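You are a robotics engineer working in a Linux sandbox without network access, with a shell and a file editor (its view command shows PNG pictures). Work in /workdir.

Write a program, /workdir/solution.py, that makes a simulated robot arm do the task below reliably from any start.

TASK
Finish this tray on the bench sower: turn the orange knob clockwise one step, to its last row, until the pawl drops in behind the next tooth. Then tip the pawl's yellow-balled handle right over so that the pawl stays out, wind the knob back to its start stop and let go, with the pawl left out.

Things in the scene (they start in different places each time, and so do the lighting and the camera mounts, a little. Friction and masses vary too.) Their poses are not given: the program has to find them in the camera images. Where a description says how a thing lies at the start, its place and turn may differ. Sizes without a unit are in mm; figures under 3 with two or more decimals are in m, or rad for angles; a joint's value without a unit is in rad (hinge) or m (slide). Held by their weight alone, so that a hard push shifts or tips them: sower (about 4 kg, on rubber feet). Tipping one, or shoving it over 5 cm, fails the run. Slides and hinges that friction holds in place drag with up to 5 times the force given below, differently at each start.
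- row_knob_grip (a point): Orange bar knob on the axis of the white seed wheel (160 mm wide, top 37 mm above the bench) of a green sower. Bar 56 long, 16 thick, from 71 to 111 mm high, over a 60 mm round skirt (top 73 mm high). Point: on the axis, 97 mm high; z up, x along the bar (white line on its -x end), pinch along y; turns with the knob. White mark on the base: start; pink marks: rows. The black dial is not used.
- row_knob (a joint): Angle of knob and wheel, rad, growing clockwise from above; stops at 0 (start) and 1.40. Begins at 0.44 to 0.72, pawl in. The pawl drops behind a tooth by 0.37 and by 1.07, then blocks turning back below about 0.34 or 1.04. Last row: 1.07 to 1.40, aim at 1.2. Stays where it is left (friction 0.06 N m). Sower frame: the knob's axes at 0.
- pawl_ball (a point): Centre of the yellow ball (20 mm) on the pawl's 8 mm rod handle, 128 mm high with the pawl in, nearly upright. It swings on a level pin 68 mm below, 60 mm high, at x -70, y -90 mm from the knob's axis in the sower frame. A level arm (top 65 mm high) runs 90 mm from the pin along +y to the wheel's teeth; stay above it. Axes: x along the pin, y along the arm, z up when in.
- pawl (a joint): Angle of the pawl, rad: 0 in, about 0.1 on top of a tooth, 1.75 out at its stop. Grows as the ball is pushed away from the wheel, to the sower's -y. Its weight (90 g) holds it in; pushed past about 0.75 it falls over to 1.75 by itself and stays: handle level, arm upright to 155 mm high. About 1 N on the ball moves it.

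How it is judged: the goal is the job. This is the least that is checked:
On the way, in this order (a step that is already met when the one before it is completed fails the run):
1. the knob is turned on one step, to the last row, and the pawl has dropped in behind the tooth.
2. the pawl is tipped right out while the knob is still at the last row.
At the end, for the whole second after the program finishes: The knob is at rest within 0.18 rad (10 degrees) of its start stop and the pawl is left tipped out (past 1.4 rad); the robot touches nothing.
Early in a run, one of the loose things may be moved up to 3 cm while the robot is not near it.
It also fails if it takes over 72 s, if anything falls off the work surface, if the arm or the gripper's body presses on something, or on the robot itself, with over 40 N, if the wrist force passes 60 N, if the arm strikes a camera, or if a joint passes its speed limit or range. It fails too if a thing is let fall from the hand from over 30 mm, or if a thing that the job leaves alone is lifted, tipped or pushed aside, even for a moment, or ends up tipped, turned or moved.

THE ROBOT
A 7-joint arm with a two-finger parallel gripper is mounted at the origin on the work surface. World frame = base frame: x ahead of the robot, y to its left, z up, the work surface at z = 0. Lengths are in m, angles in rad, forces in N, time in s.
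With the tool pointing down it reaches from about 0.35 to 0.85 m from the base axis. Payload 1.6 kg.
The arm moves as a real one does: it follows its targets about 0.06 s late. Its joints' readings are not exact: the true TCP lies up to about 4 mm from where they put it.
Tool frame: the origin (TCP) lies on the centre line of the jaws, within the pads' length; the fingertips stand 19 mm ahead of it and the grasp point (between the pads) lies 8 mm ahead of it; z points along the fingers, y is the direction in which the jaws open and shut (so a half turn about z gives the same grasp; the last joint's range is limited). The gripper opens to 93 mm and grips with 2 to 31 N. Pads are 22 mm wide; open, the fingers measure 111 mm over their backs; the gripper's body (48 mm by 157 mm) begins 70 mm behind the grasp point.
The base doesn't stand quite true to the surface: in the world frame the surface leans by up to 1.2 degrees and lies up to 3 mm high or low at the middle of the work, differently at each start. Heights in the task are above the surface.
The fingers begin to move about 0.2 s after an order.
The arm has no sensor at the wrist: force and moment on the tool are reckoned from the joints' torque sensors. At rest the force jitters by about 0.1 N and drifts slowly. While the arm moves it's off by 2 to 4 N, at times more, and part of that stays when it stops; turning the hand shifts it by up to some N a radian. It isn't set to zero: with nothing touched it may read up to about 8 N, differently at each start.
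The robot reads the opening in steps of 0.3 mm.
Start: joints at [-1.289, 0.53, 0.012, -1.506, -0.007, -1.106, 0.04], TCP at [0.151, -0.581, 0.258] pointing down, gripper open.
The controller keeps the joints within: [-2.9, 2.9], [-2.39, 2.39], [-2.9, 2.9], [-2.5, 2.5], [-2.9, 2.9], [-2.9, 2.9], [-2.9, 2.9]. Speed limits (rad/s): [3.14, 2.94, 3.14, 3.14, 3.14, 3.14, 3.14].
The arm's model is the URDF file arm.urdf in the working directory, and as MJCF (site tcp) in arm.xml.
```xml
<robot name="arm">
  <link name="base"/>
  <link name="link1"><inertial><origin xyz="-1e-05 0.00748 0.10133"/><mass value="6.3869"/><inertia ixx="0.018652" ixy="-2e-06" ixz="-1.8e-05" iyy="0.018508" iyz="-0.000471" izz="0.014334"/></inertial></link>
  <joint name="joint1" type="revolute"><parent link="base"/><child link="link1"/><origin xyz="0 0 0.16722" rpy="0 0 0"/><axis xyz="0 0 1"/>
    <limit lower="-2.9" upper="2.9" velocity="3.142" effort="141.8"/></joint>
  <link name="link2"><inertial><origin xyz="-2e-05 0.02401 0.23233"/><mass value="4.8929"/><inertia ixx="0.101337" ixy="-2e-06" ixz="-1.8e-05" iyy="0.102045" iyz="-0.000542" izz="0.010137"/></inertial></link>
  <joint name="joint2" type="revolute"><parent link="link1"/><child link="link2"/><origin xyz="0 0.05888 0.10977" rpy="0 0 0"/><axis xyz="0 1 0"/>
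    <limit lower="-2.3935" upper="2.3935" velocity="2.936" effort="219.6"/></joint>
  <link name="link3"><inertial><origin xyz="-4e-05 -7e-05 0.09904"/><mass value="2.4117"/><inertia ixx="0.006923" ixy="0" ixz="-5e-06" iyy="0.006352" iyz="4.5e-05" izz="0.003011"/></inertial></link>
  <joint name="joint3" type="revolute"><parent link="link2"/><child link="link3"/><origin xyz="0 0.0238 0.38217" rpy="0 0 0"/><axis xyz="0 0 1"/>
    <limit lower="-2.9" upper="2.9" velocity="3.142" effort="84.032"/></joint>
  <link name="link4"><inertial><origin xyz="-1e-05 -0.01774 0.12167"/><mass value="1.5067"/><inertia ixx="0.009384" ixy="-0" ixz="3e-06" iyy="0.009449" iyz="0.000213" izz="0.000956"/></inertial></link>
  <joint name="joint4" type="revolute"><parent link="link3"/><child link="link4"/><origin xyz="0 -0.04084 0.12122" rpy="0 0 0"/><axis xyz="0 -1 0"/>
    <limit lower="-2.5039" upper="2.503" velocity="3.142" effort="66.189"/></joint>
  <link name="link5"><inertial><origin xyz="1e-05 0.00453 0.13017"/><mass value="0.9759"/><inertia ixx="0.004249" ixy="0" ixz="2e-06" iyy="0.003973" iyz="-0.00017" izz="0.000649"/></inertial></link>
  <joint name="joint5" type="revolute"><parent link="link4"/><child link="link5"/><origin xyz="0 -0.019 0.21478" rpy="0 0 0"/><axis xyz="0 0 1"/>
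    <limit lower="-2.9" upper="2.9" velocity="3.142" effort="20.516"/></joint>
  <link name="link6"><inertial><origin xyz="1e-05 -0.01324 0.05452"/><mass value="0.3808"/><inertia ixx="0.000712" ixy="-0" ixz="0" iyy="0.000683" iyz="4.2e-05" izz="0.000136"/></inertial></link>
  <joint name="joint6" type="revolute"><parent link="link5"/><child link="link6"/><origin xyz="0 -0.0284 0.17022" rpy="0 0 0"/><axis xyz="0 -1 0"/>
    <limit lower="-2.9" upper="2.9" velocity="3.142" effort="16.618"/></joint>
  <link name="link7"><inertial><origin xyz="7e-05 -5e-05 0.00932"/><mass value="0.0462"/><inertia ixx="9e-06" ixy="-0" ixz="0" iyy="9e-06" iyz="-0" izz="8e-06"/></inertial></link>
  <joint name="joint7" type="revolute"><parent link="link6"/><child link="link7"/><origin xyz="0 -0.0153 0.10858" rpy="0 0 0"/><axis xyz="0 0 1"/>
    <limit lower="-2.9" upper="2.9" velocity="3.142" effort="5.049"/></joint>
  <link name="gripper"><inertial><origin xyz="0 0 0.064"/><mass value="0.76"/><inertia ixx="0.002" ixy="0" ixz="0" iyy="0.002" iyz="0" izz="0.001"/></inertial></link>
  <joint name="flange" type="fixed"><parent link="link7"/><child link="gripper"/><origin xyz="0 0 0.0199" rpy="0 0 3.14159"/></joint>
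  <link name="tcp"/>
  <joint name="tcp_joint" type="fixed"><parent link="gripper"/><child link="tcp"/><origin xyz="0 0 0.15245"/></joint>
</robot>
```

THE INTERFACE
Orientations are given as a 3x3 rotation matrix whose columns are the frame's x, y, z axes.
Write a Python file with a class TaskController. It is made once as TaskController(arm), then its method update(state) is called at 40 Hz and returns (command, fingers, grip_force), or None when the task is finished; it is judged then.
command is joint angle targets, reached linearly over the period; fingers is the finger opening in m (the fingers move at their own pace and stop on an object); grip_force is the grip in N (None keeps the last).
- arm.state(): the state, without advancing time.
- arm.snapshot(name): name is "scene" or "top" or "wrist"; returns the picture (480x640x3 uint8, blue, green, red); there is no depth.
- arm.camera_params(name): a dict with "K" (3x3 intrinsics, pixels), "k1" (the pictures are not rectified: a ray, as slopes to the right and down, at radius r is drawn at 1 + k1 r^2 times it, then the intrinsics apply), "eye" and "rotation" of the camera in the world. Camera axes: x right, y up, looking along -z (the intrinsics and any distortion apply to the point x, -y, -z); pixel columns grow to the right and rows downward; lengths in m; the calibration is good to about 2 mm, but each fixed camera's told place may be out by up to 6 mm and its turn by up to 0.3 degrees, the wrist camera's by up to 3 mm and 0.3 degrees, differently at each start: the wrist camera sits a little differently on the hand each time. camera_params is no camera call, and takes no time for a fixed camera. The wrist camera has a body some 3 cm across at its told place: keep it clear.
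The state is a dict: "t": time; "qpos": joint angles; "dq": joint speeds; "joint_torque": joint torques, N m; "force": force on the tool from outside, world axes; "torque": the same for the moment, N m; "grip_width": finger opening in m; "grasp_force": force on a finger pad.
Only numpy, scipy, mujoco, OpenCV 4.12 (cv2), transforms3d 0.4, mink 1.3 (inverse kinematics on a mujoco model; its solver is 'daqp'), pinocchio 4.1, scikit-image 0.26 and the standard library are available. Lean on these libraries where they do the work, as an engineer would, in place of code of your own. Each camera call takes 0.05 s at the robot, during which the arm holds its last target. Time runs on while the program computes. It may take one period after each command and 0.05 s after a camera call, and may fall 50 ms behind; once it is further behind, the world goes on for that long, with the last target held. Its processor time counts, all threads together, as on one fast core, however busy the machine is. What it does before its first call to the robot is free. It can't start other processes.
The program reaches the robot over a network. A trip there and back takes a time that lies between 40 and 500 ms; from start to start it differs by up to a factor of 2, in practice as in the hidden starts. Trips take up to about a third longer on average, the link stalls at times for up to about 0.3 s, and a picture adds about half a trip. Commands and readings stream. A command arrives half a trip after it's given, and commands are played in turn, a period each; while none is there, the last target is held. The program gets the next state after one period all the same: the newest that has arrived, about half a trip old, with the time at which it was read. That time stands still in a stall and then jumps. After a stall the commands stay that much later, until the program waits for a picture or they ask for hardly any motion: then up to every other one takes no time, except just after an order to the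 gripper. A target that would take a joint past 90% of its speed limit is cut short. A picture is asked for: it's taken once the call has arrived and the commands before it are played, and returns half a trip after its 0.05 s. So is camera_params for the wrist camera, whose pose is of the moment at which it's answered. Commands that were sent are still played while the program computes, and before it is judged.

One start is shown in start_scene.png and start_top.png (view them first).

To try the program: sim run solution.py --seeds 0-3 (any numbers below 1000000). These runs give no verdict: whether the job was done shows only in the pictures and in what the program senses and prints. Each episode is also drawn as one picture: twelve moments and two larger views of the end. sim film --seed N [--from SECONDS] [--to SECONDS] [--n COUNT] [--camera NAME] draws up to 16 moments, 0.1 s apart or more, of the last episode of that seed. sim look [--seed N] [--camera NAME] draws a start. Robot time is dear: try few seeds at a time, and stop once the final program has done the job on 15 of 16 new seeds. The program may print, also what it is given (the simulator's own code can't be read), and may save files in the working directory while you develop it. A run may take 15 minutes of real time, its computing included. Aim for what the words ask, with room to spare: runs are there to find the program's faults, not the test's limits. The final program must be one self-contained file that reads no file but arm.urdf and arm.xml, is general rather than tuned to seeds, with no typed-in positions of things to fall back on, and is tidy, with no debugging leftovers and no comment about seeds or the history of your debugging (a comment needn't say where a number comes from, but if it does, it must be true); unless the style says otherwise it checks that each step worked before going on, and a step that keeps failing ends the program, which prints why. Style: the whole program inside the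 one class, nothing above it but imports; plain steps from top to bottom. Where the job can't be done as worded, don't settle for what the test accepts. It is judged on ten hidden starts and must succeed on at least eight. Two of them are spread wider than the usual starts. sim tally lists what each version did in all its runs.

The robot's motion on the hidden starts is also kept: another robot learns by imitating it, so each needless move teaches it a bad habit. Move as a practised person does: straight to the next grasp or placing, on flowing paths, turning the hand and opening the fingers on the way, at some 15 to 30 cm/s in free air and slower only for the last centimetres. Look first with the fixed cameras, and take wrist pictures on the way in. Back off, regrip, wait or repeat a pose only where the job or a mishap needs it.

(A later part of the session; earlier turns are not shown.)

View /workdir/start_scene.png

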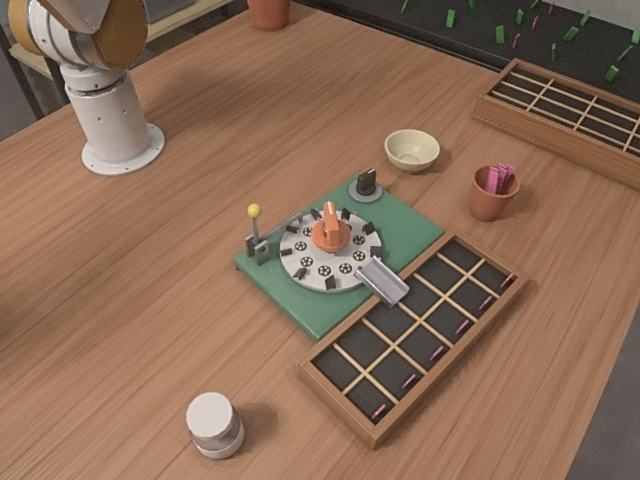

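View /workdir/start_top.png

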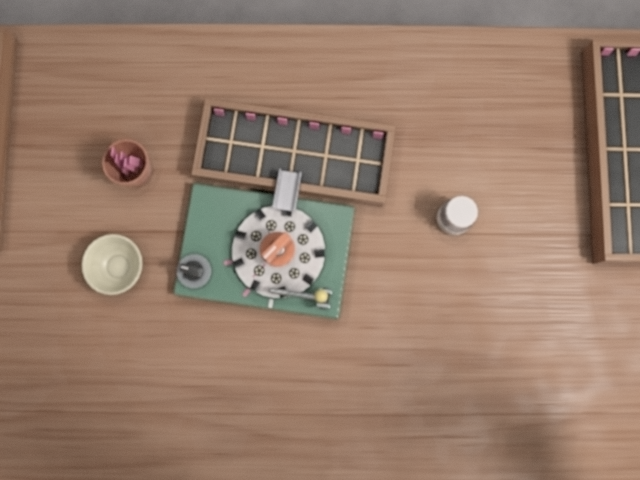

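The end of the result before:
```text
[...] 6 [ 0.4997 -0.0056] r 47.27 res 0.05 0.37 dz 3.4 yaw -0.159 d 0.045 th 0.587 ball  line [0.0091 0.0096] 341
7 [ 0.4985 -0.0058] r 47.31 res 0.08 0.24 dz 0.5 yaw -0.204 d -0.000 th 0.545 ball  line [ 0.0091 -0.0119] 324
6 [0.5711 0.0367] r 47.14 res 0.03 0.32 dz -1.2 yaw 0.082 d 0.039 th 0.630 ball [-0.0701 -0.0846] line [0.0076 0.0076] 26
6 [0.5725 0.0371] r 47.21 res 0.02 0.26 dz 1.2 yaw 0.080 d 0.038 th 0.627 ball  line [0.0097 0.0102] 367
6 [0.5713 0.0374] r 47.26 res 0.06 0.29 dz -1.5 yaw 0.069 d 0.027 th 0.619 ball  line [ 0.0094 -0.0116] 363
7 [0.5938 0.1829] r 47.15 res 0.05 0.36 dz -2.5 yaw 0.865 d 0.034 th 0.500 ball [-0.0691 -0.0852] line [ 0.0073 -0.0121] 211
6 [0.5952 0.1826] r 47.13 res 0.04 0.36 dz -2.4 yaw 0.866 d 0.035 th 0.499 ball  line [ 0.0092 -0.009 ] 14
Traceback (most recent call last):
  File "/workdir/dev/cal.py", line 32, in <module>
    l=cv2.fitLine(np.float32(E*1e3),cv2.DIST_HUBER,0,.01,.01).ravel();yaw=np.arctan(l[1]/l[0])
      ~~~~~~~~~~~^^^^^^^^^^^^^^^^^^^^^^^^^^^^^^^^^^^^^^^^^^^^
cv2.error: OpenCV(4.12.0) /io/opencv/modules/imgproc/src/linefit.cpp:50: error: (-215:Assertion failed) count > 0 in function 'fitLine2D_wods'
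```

```bash
cd /workdir; cat > solution.py <<'E'
import cv2
import mink
import mujoco
import numpy as np
from scipy.optimize import least_squares
from scipy.spatial.transform import Rotation


class TaskController:
    """Turns the sower's knob to its last row, tips the pawl out and winds the knob back.

    The hand always points down, so a pose is (x, y, z, yaw) of the TCP. Steps that move
    the arm are generators that yield one command per period.
    """

    PERIOD = 0.025
    FAST, NEAR, SLOW = 0.28, 0.18, 0.10     # hand speeds, m/s
    TURN_RATE = 0.9                         # rad/s
    BLEND = 0.45                            # time over which the speed changes, s

    # The sower, in its own frame.
    WHEEL_TOP = 0.037
    CELL_COUNT, CELL_RING, CELL_RADIUS = 9, 0.0471, 0.010
    SKIRT_RADIUS, KNOB_MIDDLE = 0.030, 0.085
    BAR_THICKNESS = 0.016
    PIN = np.array([-0.070, -0.090, 0.060])
    BALL = np.array([-0.070, -0.085, 0.128])
    BALL_RADIUS = 0.010
    FIRST_ROW, LAST_ROW = 0.58, 1.22        # knob angles
    PAWL_LIFTED, PAWL_OUT = 0.06, 1.4       # pawl angles

    # The hand.
    GRASP_HEIGHT, CLEAR_HEIGHT = 0.105, 0.145       # TCP on the bar and above it
    OPEN, SHUT, GRIP_FORCE = 0.038, 0.003, 30.0
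    PAD_HALF_WIDTH, PAD_END = 0.0095, 0.017         # visible edges of a pad, tool frame

    # Colours: OpenCV's hue, saturation, value.
    ORANGE = (2, 65, 60), (18, 255, 255)
    YELLOW = (19, 65, 70), (36, 255, 255)

    class Failure(Exception):
        """A step that did not work, with the reason."""

    def __init__(self, arm):
        cv2.setNumThreads(1)
        self.arm = arm
        model = mujoco.MjModel.from_xml_path("arm.xml")
        self.measured = mink.Configuration(model)
        self.target = mink.Configuration(model)
        self.tool_task = mink.FrameTask("tcp", "site", position_cost=1.0, orientation_cost=0.3)
        self.elbow_task = mink.PostureTask(model, cost=[0, 0, 1e-3, 0, 0, 0, 0])
        self.elbow_task.set_target(np.zeros(model.nq))
        self.steps = self.job()

    def update(self, state):
        self.state = state
        try:
            return next(self.steps, None)
        except self.Failure as failure:
            print(f"Stopped: {failure}.")
            return None

    # ------------------------------------------------------------------ the job

    def job(self):
        self.target.update(self.state["qpos"])
        self.pose = self.hand_pose()
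        self.fingers = self.state["grip_width"]

        self.calibrate_wrist_camera()
        self.find_sower()
        yield from self.approach_and_measure()
        yield from self.reach_knob()
        yield from self.turn_to_last_row()
        yield from self.tip_pawl_and_regrip()
        yield from self.wind_back()
        yield from self.release()
        yield from self.move((self.on_knob(self.CLEAR_HEIGHT + 0.02), self.NEAR, self.OPEN))
        print("Done: the knob is at its start stop and the pawl is out.")

    def find_sower(self):
        """Rough place and yaw of the sower, from the knob and the ball in a fixed camera."""
        for name in ("top", "scene", "top"):
            found = self.knob_and_ball(self.arm.snapshot(name), self.arm.camera_params(name))
            if found is not None:
                self.set_sower(np.r_[found[0][:2], 0.0], found[1])
                self.knob_angle = self.FIRST_ROW
                return
        raise self.Failure("the fixed cameras do not show the knob and the yellow ball")

    def approach_and_measure(self):
        """Go to where the wrist camera sees both wheel and ball, and measure the sower."""
        for height in (0.22, 0.25, 0.28):
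            view = self.sower_pose(-0.050, -0.027, height, self.FIRST_ROW)
            yield from self.move((view, self.FAST, self.OPEN), blend=0.8)
            picture = self.arm.snapshot("wrist")
            if self.measure_sower(picture, self.wrist_camera()):
                return
            self.find_sower()
        raise self.Failure("the wrist camera does not show the seed wheel and the yellow ball")

    def reach_knob(self):
        yield from self.move((self.on_knob(self.CLEAR_HEIGHT), self.NEAR, self.OPEN),
                             (self.on_knob(self.GRASP_HEIGHT), self.SLOW, self.OPEN))
        yield from self.grip()

    def turn_to_last_row(self):
        pawl_in = self.pawl_angle()
        for goal in (self.LAST_ROW, self.LAST_ROW + 0.1):
            yield from self.turn_knob(goal)
            pawl = self.pawl_angle()
            if pawl is None or pawl_in is None or pawl - pawl_in < self.PAWL_LIFTED:
                return
        raise self.Failure("the pawl did not drop in at the last row")

    def tip_pawl_and_regrip(self):
        for _ in range(3):
            yield from self.release()
            angle = self.knob_angle
            lane = self.BALL[0] - 0.021 * np.cos(angle)
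            yield from self.move(
                (self.on_knob(self.CLEAR_HEIGHT), self.NEAR, self.OPEN),
                (self.sower_pose(lane, -0.038, 0.136, angle), self.NEAR, self.SHUT),
                (self.sower_pose(lane, -0.148, 0.116, angle), self.SLOW, self.SHUT),
                (self.sower_pose(-0.015, -0.128, 0.130, angle), self.NEAR, self.OPEN),
                (self.on_knob(self.CLEAR_HEIGHT), self.NEAR, self.OPEN),
                (self.on_knob(self.GRASP_HEIGHT), self.SLOW, self.OPEN))
            yield from self.grip()
            pawl = self.pawl_angle()
            if pawl is None or pawl > self.PAWL_OUT:
                return
        raise self.Failure("the pawl does not stay out")

    def wind_back(self):
        yield from self.turn_knob(-0.03)

    # ------------------------------------------------------------------ the knob in the hand

    def grip(self):
        self.fingers = 0.0
        yield from self.wait_for(lambda: self.state["grasp_force"] > 0.6 * self.GRIP_FORCE, 2.5)

    def release(self):
        self.fingers = self.OPEN
        yield from self.wait_for(lambda: self.state["grip_width"] > self.BAR_THICKNESS + 0.004, 2.5)

    def turn_knob(self, angle):
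        self.knob_angle = angle
        yield from self.move((self.on_knob(self.GRASP_HEIGHT), self.SLOW, self.fingers))

    # ------------------------------------------------------------------ motion

    def sower_pose(self, x, y, z, knob_angle):
        """Hand pose at a point of the sower frame, lined up with the bar at that angle."""
        return np.r_[self.sower_point([x, y, z]), self.sower_yaw - knob_angle]

    def sower_point(self, point):
        return self.sower_origin + Rotation.from_euler("z", self.sower_yaw).apply(point)

    def on_knob(self, height):
        return self.sower_pose(0.0, 0.0, height, self.knob_angle)

    def tool_frame(self):
        self.measured.update(self.arm.state()["qpos"])
        frame = self.measured.get_transform_frame_to_world("tcp", "site")
        return frame.translation(), frame.rotation().as_matrix()

    def hand_pose(self):
        position, axes = self.tool_frame()
        return np.r_[position, np.arctan2(axes[1, 0], axes[0, 0])]

    def command(self, pose):
        self.pose = pose
        turn = mink.SO3.from_rpy_radians(np.pi, 0.0, pose[3])
        self.tool_task.set_target(mink.SE3.from_rotation_and_translation(turn, pose[:3]))
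        for _ in range(2):
            step = mink.solve_ik(self.target, [self.tool_task, self.elbow_task], 1.0, "daqp", 1e-6)
            self.target.integrate_inplace(step, 1.0)
        return self.target.q, self.fingers, self.GRIP_FORCE

    def move(self, *legs, blend=BLEND):
        """One flowing motion through legs of (pose, speed, finger opening), corners rounded."""
        poses = np.array([self.pose] + [leg[0] for leg in legs])
        change = np.diff(poses, axis=0)
        durations = np.maximum(np.linalg.norm(change[:, :3], axis=1) / [leg[1] for leg in legs],
                               np.abs(change[:, 3]) / self.TURN_RATE)
        arrivals = np.r_[0.0, np.cumsum(durations)]
        half = round(blend / 2 / self.PERIOD)
        window = np.hanning(2 * half + 1) / half
        lags = np.arange(-half, half + 1) * self.PERIOD
        for t in np.arange(lags[2], arrivals[-1] + lags[-1], self.PERIOD):
            self.fingers = legs[np.searchsorted(arrivals[1:-1], t)][2]
            yield self.command(np.array([np.interp(t + lags, arrivals, c) @ window for c in poses.T]))

    def wait_for(self, condition, timeout):
        """Hold still until the condition is met; tells whether it was."""
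        for _ in range(round(timeout / self.PERIOD)):
            yield self.command(self.pose)
            if condition():
                return True
        return False

    # ------------------------------------------------------------------ vision

    def calibrate_wrist_camera(self):
        """The camera's seat on the hand: the told one, shifted to fit the pads' outlines."""
        told = self.arm.camera_params("wrist")
        position, axes = self.tool_frame()
        self.seat = dict(told, eye=axes.T @ (told["eye"] - position), rotation=axes.T @ told["rotation"])

        picture = cv2.GaussianBlur(np.float32(self.arm.snapshot("wrist")), (0, 0), 0.8)
        redness = picture[..., 2] - picture[..., 1]     # high on the bench, nil on the pads
        gradient = cv2.merge([cv2.Sobel(redness, -1, 1, 0), cv2.Sobel(redness, -1, 0, 1)])
        shifts = np.mgrid[-18:18.1:0.5, -18:18.1:0.5].reshape(2, -1).T
        x, y, z = self.PAD_HALF_WIDTH, self.state["grip_width"] / 2, self.PAD_END
        tips, seen = [], []
        for side in (-1, 1):
            outline = np.array([[x, y + 0.003, z], [x, y, z], [-x, y, z], [-x, y, z - 0.02]])
            corners = self.project(self.seat, outline * [1, side, 1])
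            contrast = 0.0
            for a, b in zip(corners, corners[1:]):
                outward = (b - a)[::-1] * [-side, side] / np.linalg.norm(b - a)
                samples = np.float32(np.linspace(a, b, 14)[1:-1] + shifts[:, None])
                contrast += cv2.remap(gradient, samples, None, cv2.INTER_LINEAR).mean(axis=1) @ outward
            tips.append([0.0, side * y, z])
            seen.append(self.project(self.seat, tips[-1])[0] + shifts[contrast.argmax()])
        fit = least_squares(lambda shift: (self.project(self.seat, tips - shift) - seen).ravel(),
                            np.zeros(3), x_scale=1e-3)
        if np.abs(fit.x).max() < 0.005 and np.abs(fit.fun).max() < 2.5:
            self.seat["eye"] = self.seat["eye"] + fit.x

    def wrist_camera(self):
        position, axes = self.tool_frame()
        return dict(self.seat, eye=position + axes @ self.seat["eye"], rotation=axes @ self.seat["rotation"])

    def set_sower(self, origin, ball):
        self.sower_origin = origin
        self.sower_yaw = np.angle(complex(*(ball - origin)[:2]) / complex(*self.BALL[:2]))

    def knob_and_ball(self, picture, camera):
        """The orange and the yellow patch that lie as far apart as knob and ball, or None."""
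        knobs = self.patches(picture, camera, self.ORANGE, self.KNOB_MIDDLE, self.SKIRT_RADIUS)
        balls = self.patches(picture, camera, self.YELLOW, self.BALL[2], self.BALL_RADIUS)

        def misfit(pair):
            return abs(np.linalg.norm((pair[0] - pair[1])[:2]) - np.linalg.norm(self.BALL[:2]))

        best = min(((knob, ball) for knob in knobs for ball in balls), key=misfit, default=None)
        return best if best is not None and misfit(best) < 0.015 else None

    def measure_sower(self, picture, camera):
        """Fit the ring of seed cells for the knob's axis, height and angle; the ball gives the yaw."""
        found = self.knob_and_ball(picture, camera)
        if found is None:
            return False
        knob, ball = found
        cells = self.seed_cells(picture, camera)
        cells = cells[np.abs(np.linalg.norm(cells - knob[:2], axis=1) - self.CELL_RING) < 0.012]
        if len(cells) < 4:
            return False
        ring = least_squares(lambda c: np.linalg.norm(cells - c[:2], axis=1) - c[2],
                             np.r_[knob[:2], self.CELL_RING], x_scale=1e-3)
        # The cells were placed at their nominal height: the ring's size tells the true one.
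        eye = camera["eye"]
        wheel = eye + (np.r_[ring.x[:2], self.WHEEL_TOP] - eye) * self.CELL_RING / ring.x[2]
        origin = wheel - [0.0, 0.0, self.WHEEL_TOP]
        if np.abs(ring.fun).max() > 0.001 or abs(origin[2]) > 0.018:
            return False
        self.set_sower(origin, ball + (ball - eye) * origin[2] / (ball - eye)[2])

        # One cell lies under the bar's -x end, and the knob is within half a pitch of the first row.
        bearings = np.angle((cells - ring.x[:2]) @ [1, 1j])
        turns = self.sower_yaw + np.pi - self.FIRST_ROW - bearings
        self.knob_angle = self.FIRST_ROW + np.angle(np.exp(1j * self.CELL_COUNT * turns).sum()) / self.CELL_COUNT
        return True

    def seed_cells(self, picture, camera):
        """Centres (x, y) of the dark discs that are seen whole on the wheel."""
        value = cv2.GaussianBlur(picture, (0, 0), 0.8).max(axis=2)
        dark = value < 0.68 * cv2.morphologyEx(value, cv2.MORPH_CLOSE, np.ones((45, 45), np.uint8))
        centres = []
        for contour in cv2.findContours(np.uint8(dark), cv2.RETR_LIST, cv2.CHAIN_APPROX_NONE)[0]:
            if 45 < len(contour) < 200:
                rim = self.back_project(camera, contour, self.WHEEL_TOP)[:, :2]
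                scaled = np.float32(rim / self.CELL_RADIUS)
                radius = cv2.minEnclosingCircle(scaled)[1]
                if 0.85 < radius < 1.15 and cv2.contourArea(scaled) > 0.85 * np.pi * radius ** 2:
                    centres.append(rim.mean(axis=0))
        return np.reshape(centres, (-1, 2))

    def pawl_angle(self):
        """The pawl's angle, from where the scene camera sees the ball on its arc; None if hidden."""
        picture, camera = self.arm.snapshot("scene"), self.arm.camera_params("scene")
        angles = np.arange(-0.3, 2.1, 0.005)
        arc = self.sower_point(self.PIN + Rotation.from_euler("x", angles[:, None]).apply(self.BALL - self.PIN))
        track = self.project(camera, arc)
        radius = camera["K"][0, 0] * self.BALL_RADIUS / np.linalg.norm(arc.mean(axis=0) - camera["eye"])
        for centre, area in self.blobs(picture, self.YELLOW):
            distances = np.linalg.norm(track - centre, axis=1)
            if distances.min() < 2 * radius and 0.5 < area / (np.pi * radius ** 2) < 2.0:
                return angles[distances.argmin()]
        return None

    def patches(self, picture, camera, colour, height, radius):
        """World centres of the patches of a colour that have about that radius at that height."""
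        found = []
        for centre, area in self.blobs(picture, colour):
            point = self.back_project(camera, centre, height)[0]
            depth = (camera["eye"] - point) @ camera["rotation"][:, 2]
            if 0.4 < area / (np.pi * (camera["K"][0, 0] * radius / depth) ** 2) < 2.0:
                found.append(point)
        return found

    @staticmethod
    def blobs(picture, colour):
        """Pixel centre and area of the convex hull of each patch of a colour, largest first."""
        mask = cv2.inRange(cv2.cvtColor(cv2.GaussianBlur(picture, (0, 0), 1.0), cv2.COLOR_BGR2HSV), *colour)
        mask = cv2.morphologyEx(mask, cv2.MORPH_OPEN, np.ones((3, 3), np.uint8))
        contours = cv2.findContours(mask, cv2.RETR_LIST, cv2.CHAIN_APPROX_SIMPLE)[0]
        hulls = [cv2.moments(cv2.convexHull(contour)) for contour in contours]
        return [(np.array([m["m10"], m["m01"]]) / m["m00"], m["m00"])
                for m in sorted(hulls, key=lambda m: -m["m00"]) if m["m00"] > 25]

    @staticmethod
    def project(camera, points):
        local = (np.atleast_2d(points) - camera["eye"]) @ camera["rotation"]
        slopes = local[:, :2] / local[:, 2:] * [-1, 1]
        slopes *= 1 + camera["k1"] * (slopes ** 2).sum(axis=1, keepdims=True)
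        return slopes * np.diag(camera["K"])[:2] + camera["K"][:2, 2]

    @staticmethod
    def back_project(camera, pixels, height):
        """Where the rays through the pixels meet the level plane at that height."""
        slopes = cv2.undistortPoints(np.float64(pixels).reshape(-1, 1, 2), camera["K"],
                                     np.array([camera["k1"], 0, 0, 0]))[:, 0]
        rays = np.c_[slopes * [1, -1], -np.ones(len(slopes))] @ camera["rotation"].T
        return camera["eye"] + rays * (height - camera["eye"][2]) / rays[:, 2:]
E
cat > dev/wrap.txt <<'E'


import pickle, time
Base = TaskController
class TaskController(Base):
    def __init__(self, arm):
        self.log=[]; self.pics=[]; self.ev=[]
        outer=self
        class A:
            def state(s): return arm.state()
            def camera_params(s,n):
                c=arm.camera_params(n); outer.pics.append(('par',n,c)); return c
            def snapshot(s,n):
                t=arm.state()['t']; p=arm.snapshot(n); outer.pics.append(('pic',n,p,t,arm.state())); return p
        super().__init__(A())
    def pawl_angle(self,*a):
        r=super().pawl_angle(*a); print('t %.2f pawl'%self.arm.state()['t'],r if r is None else round(r,3),'w %.1f'%(self.arm.state()['grip_width']*1e3)); return r
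    def measure_sower(self,p,c):
        o=self.sower_origin; y=self.sower_yaw
        r=super().measure_sower(p,c); self.ev.append((p,c))
        print('measure',r,self.sower_origin.round(4),'shift',((self.sower_origin-o)*1e3).round(1),'yaw %.3f d %.3f knob %.3f'%(self.sower_yaw,self.sower_yaw-y,self.knob_angle)); return r
    def update(self,st):
        r=super().update(st)
        if r is not None: self.log.append((st,np.array(r[0]),r[1],self.pose.copy()))
        else:
            p=self.arm.snapshot('wrist'); c=self.wrist_camera(); self.arm.snapshot('scene')
            cells=self.seed_cells(p,c); cells=cells[np.abs(np.linalg.norm(cells-self.sower_origin[:2],axis=1)-.047)<.008]
            if len(cells)>2:
                ring=least_squares(lambda c: np.linalg.norm(cells - c[:2], axis=1) - c[2],np.r_[self.sower_origin[:2], .047], x_scale=1e-3)
                b=np.angle((cells-ring.x[:2])@[1,1j]); w=c['eye']+(np.r_[ring.x[:2],.037]-c['eye'])*self.CELL_RING/ring.x[2]
                print('END knob %.3f'%(np.angle(np.exp(9j*(self.sower_yaw+np.pi-b)).sum())/9),'axis moved',((w-self.sower_origin-[0,0,.037])*1e3).round(1))
            self.pawl_angle()
            fn=f'/workdir/data/r_{self.sower_origin[0]*1e3:.0f}_{self.sower_origin[1]*1e3:.0f}_{time.time():.0f}.pkl'; print(fn)
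            pickle.dump(dict(log=self.log,pics=self.pics,ev=self.ev,o=self.sower_origin,yaw=self.sower_yaw),open(fn,'wb'))
        return r
E
cat > dev/plot.py <<'E'
import sys,pickle,numpy as np,mujoco,cv2
m=mujoco.MjModel.from_xml_path('arm.xml');d=mujoco.MjData(m)
def fk(q):
    d.qpos[:]=q;mujoco.mj_kinematics(m,d);R=d.site_xmat[0].reshape(3,3);return np.r_[d.site_xpos[0],np.arctan2(R[1,0],R[0,0])]
def panel(t,Y,name,W=640,H=200):
    im=np.full((H,W,3),255,np.uint8);Y=np.array(Y,float).reshape(len(t),-1);lo,hi=Y.min(),Y.max()+1e-9
    X=lambda x:(x-t[0])/(t[-1]-t[0])*(W-1)
    for s in range(int(t[0])+1,int(t[-1])+1): cv2.line(im,(int(X(s)),0),(int(X(s)),H),(225,225,225));cv2.putText(im,str(s),(int(X(s)),H-3),0,.35,(0,0,0))
    y0=int(H-10-(0-lo)/(hi-lo)*(H-25));cv2.line(im,(0,y0),(W,y0),(200,200,200))
    for y,c in zip(Y.T,[(0,0,220),(0,160,0),(220,0,0),(0,0,0)]): cv2.polylines(im,[np.c_[X(t),H-10-(y-lo)/(hi-lo)*(H-25)].astype(np.int32)],False,c,1,cv2.LINE_AA)
    cv2.putText(im,f'{name} [{lo:.2f},{hi:.2f}]',(3,12),0,.45,(0,0,0));cv2.rectangle(im,(0,0),(W-1,H-1),(0,0,0));return im
cols=[]
for f in sys.argv[1:]:
    D=pickle.load(open(f,'rb'));L=[l for l in D['log'] if l[0]['t']>2.5];t=np.array([l[0]['t'] for l in L]);g=lambda k:np.array([l[0][k] for l in L])
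    P=np.array([fk(q) for q in g('qpos')]);c,s=np.cos(P[:,3]),np.sin(P[:,3]);F=g('force')-D['log'][0][0]['force']
    cols.append(np.vstack([panel(t,np.clip((P[:,:3]-D['o']-[0,0,.105])*1e3,-5,5),'pos-grasp mm'),panel(t,np.c_[D['yaw']-P[:,3],[D['yaw']-l[3][3] for l in L]],'angle'),panel(t,np.c_[c*F[:,0]+s*F[:,1],-s*F[:,0]+c*F[:,1],F[:,2]],'F along,across,z'),panel(t,np.c_[g('torque')[:,2],g('joint_torque')[:,6]],'Mz,tau7'),panel(t,np.c_[np.clip(g('grip_width')*1e3,0,40),g('grasp_force')],'width,gf'),panel(t,np.clip(g('grip_width')*1e3,14,19),'width')]))
cv2.imwrite('m.png',np.hstack(cols))
E
cat > dev/run.sh <<'E'
cd /workdir; cat solution.py dev/wrap.txt > dev/logged.py; sim run dev/logged.py --seeds $1 | tee dev/last.txt
E
bash dev/run.sh 0-2; python3 dev/plot.py $(grep -o '/workdir/data/r_.*pkl' dev/last.txt)
```

View /workdir/m.png

```text
seed 0: ran (16.16 s)
  peaks (forces smoothed over 0.04 s; joint_speed as a share of its limit): {'wrist_N': 15.53, 'joint_speed': 0.29}
  printed:
    measure True [ 0.4982 -0.0051  0.0011] shift [-8.3  0.1  1.1] yaw -0.153 d 0.015 knob 0.594
    t 5.48 pawl -0.025 w 15.8
    t 6.75 pawl -0.03 w 15.8
    t 11.43 pawl 1.62 w 15.8
    Done: the knob is at its start stop and the pawl is out.
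    END knob 0.000 axis moved [-1.2 -0.8 -1.6]
    t 14.82 pawl 1.615 w 37.9
    /workdir/data/r_498_-5_1799214110.pkl
seed 1: ran (16.75 s)
  peaks (forces smoothed over 0.04 s; joint_speed as a share of its limit): {'wrist_N': 9.43, 'joint_speed': 0.3}
  printed:
    measure True [ 0.5936  0.183  -0.0026] shift [ -0.6 -10.   -2.6] yaw 0.876 d 0.020 knob 0.511
    t 6.14 pawl 0.07 w 15.8
    t 7.50 pawl 0.065 w 16.1
    t 12.10 pawl 1.75 w 15.8
    Done: the knob is at its start stop and the pawl is out.
    END knob 0.010 axis moved [ 0.1 -0.6 -2.5]
    t 15.42 pawl 1.745 w 37.9
    /workdir/data/r_594_183_1799214111.pkl
seed 2: ran (16.47 s)
  peaks (forces smoothed over 0.04 s; joint_speed as a share of its limit): {'wrist_N': 10.08, 'joint_speed': 0.29}
  printed:
    measure True [ 0.571   0.0371 -0.0014] shift [-10.7  -1.1  -1.4] yaw 0.082 d 0.009 knob 0.630
    t 5.72 pawl -0.08 w 15.8
    t 6.97 pawl -0.075 w 15.8
    t 11.74 pawl 1.73 w 15.8
    Done: the knob is at its start stop and the pawl is out.
    END knob -0.003 axis moved [-0.5 -0.3 -1.7]
    t 15.14 pawl 1.73 w 37.9
    /workdir/data/r_571_37_1799214111.pkl
seed 0 drawn, picture: /workdir/pics/film_8_0.png
seed 1 drawn, picture: /workdir/pics/film_8_1.png
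seed 2 drawn, picture: /workdir/pics/film_8_2.png
3 run
```

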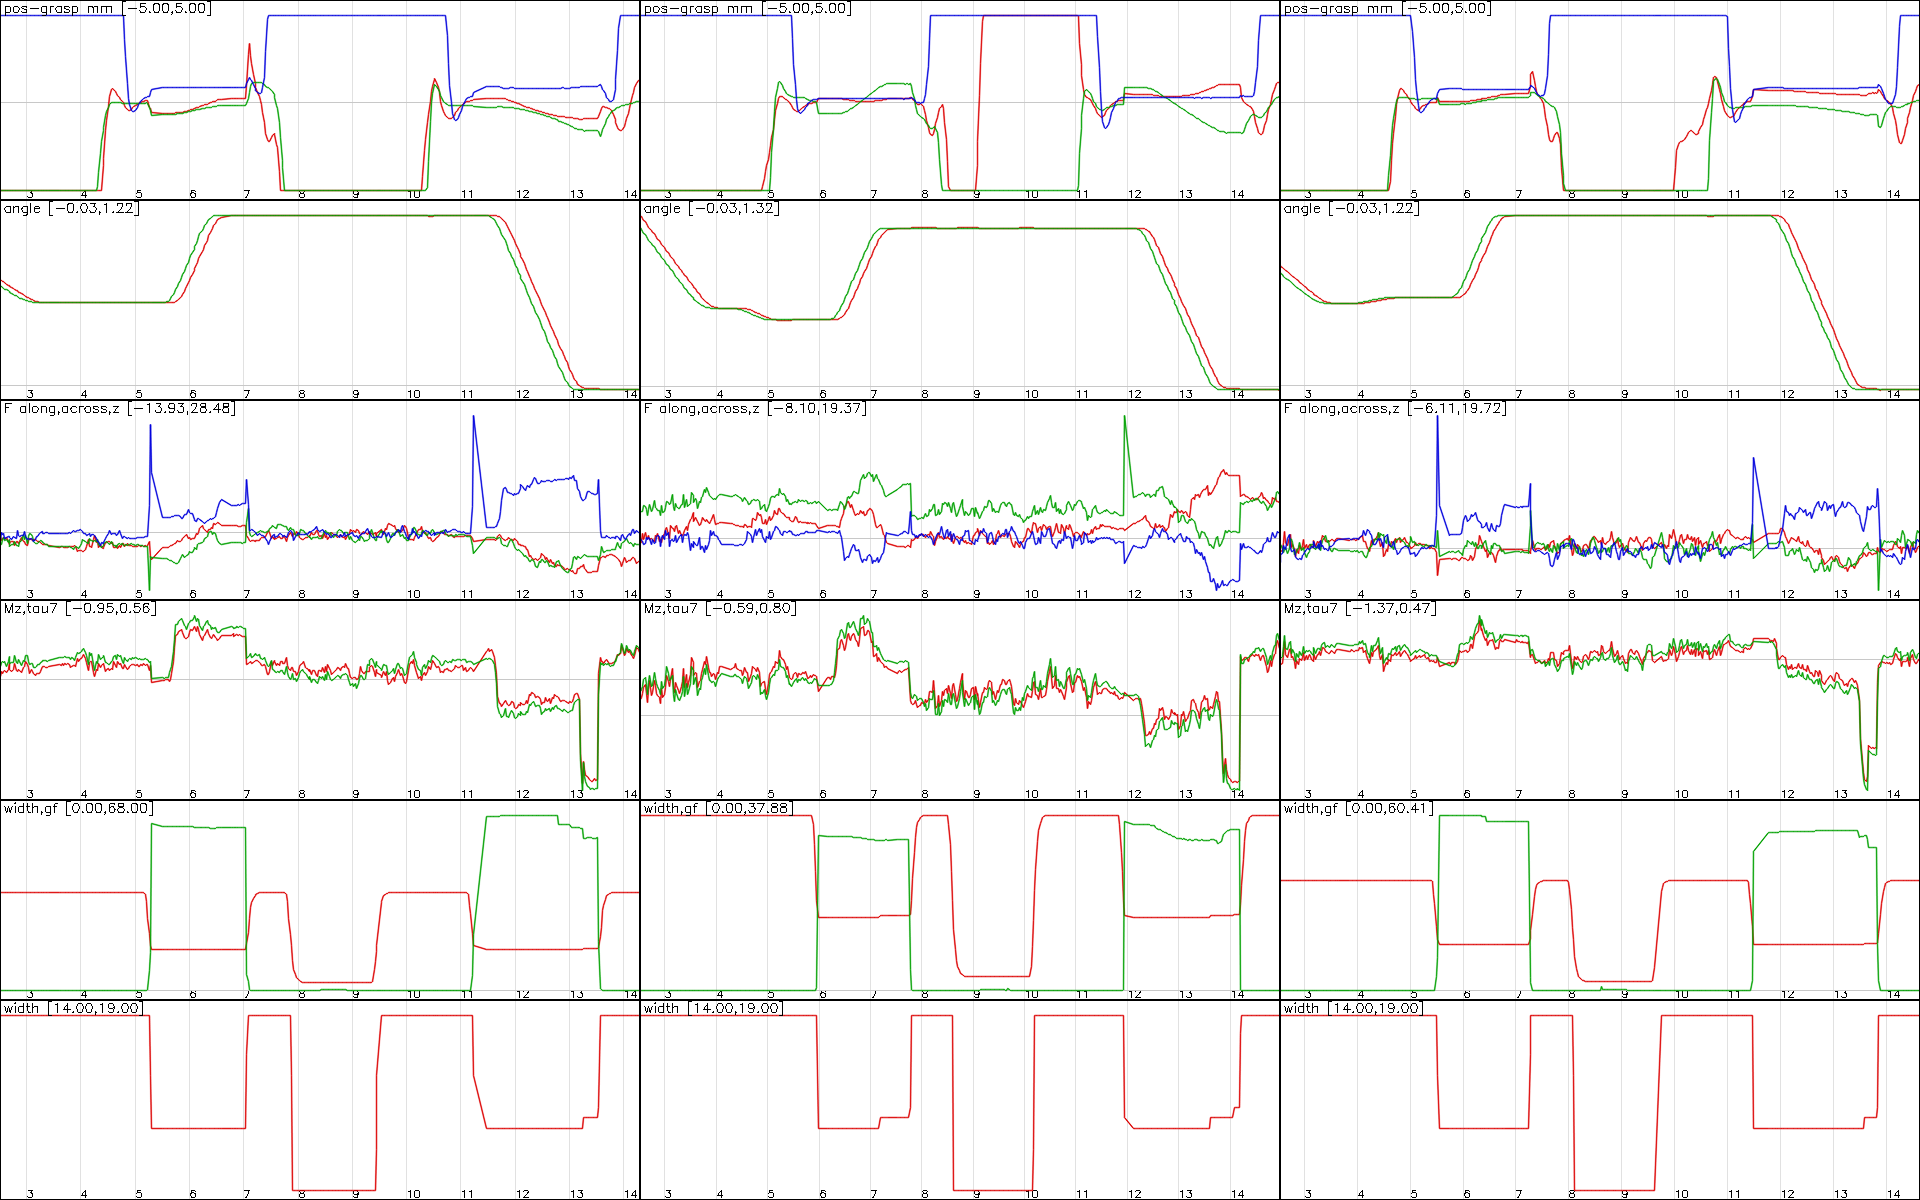

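View /workdir/pics/film_8_0.png

```bash
cd /workdir; sim film --seed 0 --from 7.4 --to 11.2 --n 16 --camera scene;  sim film --seed 0 --from 4.8 --to 11.2 --n 16 --camera wrist
```

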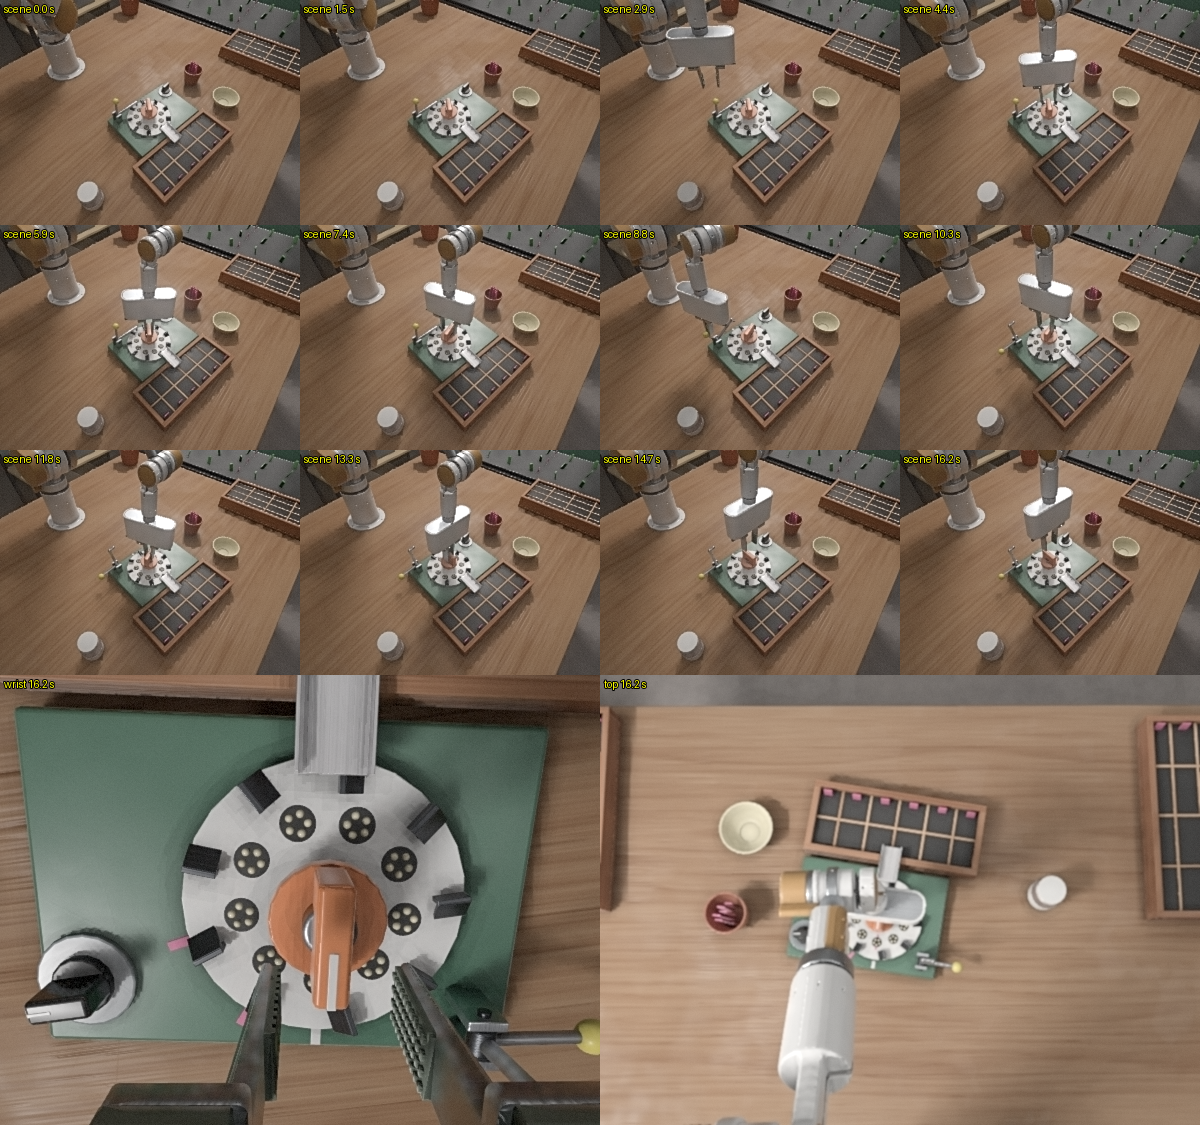

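```text
picture: /workdir/pics/part_0_0.png
picture: /workdir/pics/part_1_0.png
```

View /workdir/pics/part_0_0.png

View /workdir/pics/part_1_0.png

```bash
cd /workdir; python3 -c "
import pickle,re,cv2,numpy as np
rows=[]
for f in re.findall('/workdir/data/r_.*pkl',open('dev/last.txt').read()):
    D=pickle.load(open(f,'rb'));P=[p[2] for p in D['pics'] if p[0]=='pic' and p[1]=='scene']
    c=[p[2] for p in D['pics'] if p[0]=='par' and p[1]=='scene'][0]
    import solution;u=solution.TaskController.project(c,D['o']+[-.02,-.04,.09])[0]
    rows.append(np.hstack([cv2.resize(cv2.getRectSubPix(p,(160,130),tuple(u)),None,fx=4,fy=4,interpolation=cv2.INTER_CUBIC) for p in P[:3]]))
    print([(round(l[0]['t'],2),round(l[0]['grasp_force'],1)) for l in D['log'] if 0.05<l[0]['grasp_force']<10])
cv2.imwrite('m.png',np.vstack(rows))"
```

View /workdir/m.png

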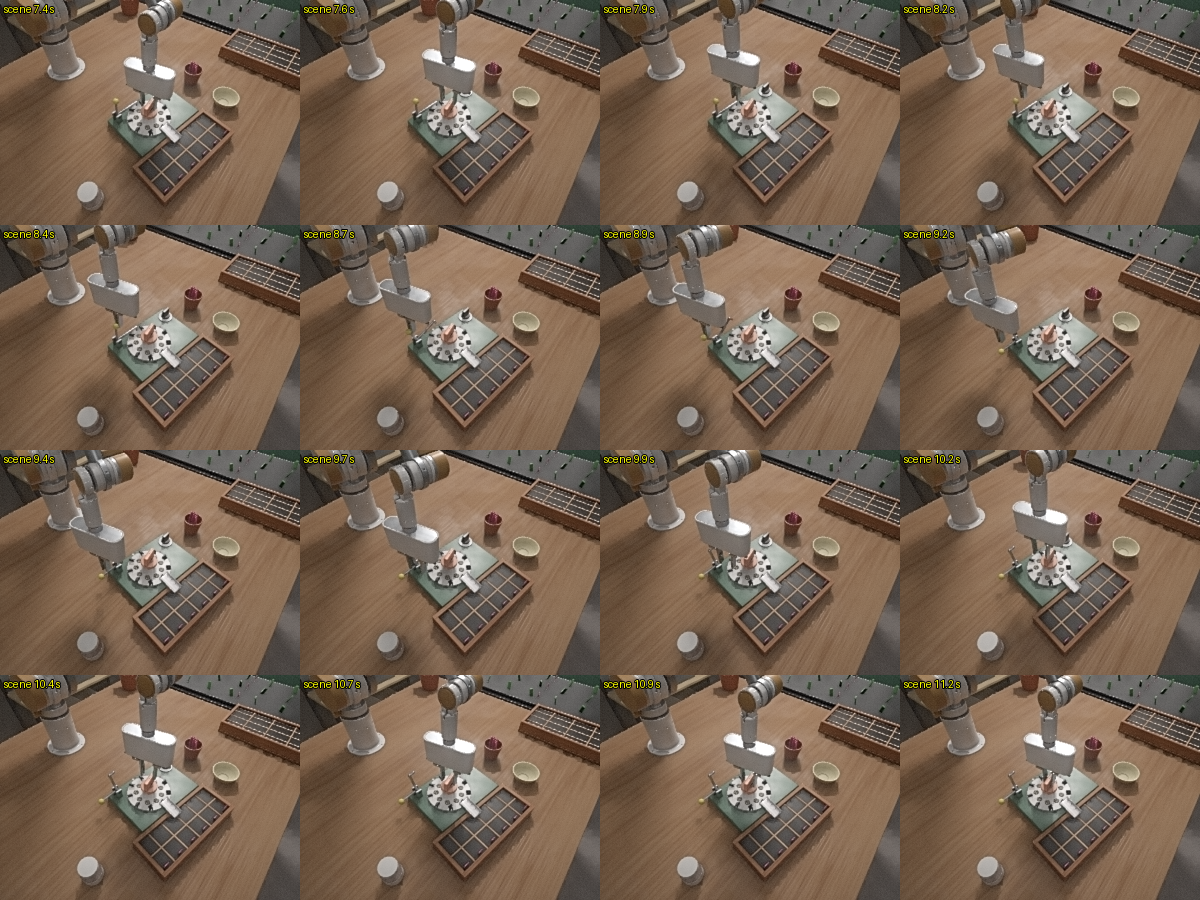

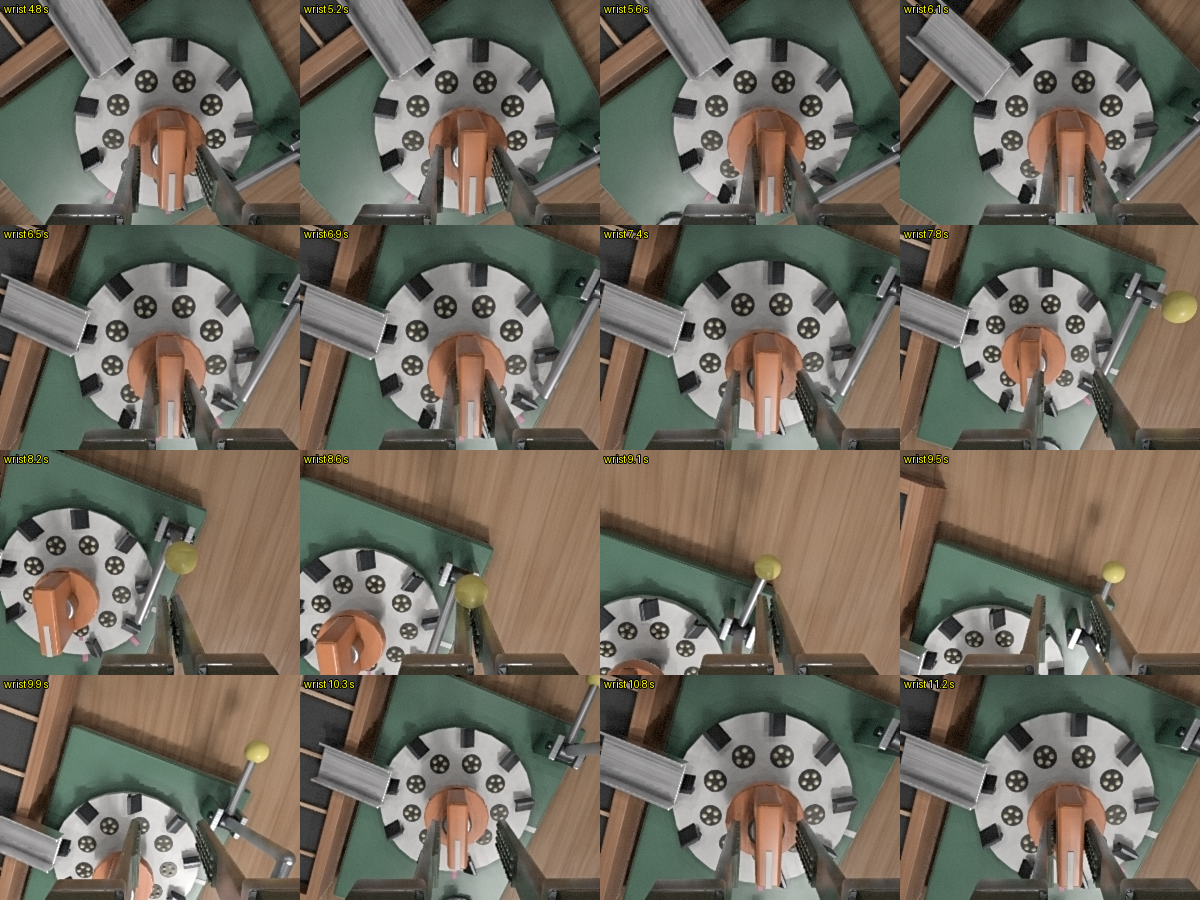

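```text
[(5.26, 7.6), (7.06, 6.1), (7.08, 3.4), (8.43, 0.2), (8.45, 0.2), (8.48, 0.2), (8.5, 0.2), (8.53, 0.1), (8.55, 0.1), (8.58, 0.1), (8.6, 0.1), (8.62, 0.1), (8.66, 0.1), (8.68, 0.1), (8.71, 0.1), (8.73, 0.1), (8.76, 0.1), (8.78, 0.1), (11.21, 5.7), (13.57, 0.7)]
[(5.96, 0.5), (7.78, 4.5), (9.15, 0.2), (9.18, 0.2), (9.2, 0.2), (9.22, 0.2), (9.25, 0.1), (9.28, 0.1), (9.3, 0.1), (9.32, 0.1), (9.35, 0.1), (9.38, 0.1), (9.4, 0.1), (9.43, 0.1), (9.45, 0.1), (9.47, 0.1), (9.5, 0.1), (9.68, 0.2), (14.2, 0.1)]
[(5.5, 4.5), (7.27, 4.2), (7.28, 2.5), (8.62, 1.1), (8.64, 0.2), (8.66, 0.2), (8.68, 0.2), (8.72, 0.2), (8.74, 0.1), (8.77, 0.1), (8.78, 0.1), (8.81, 0.1), (8.83, 0.1), (8.87, 0.1), (8.89, 0.1), (8.92, 0.1), (8.94, 0.2), (8.96, 0.1), (8.98, 0.1), (11.47, 3.4), (13.86, 3.4)]
```

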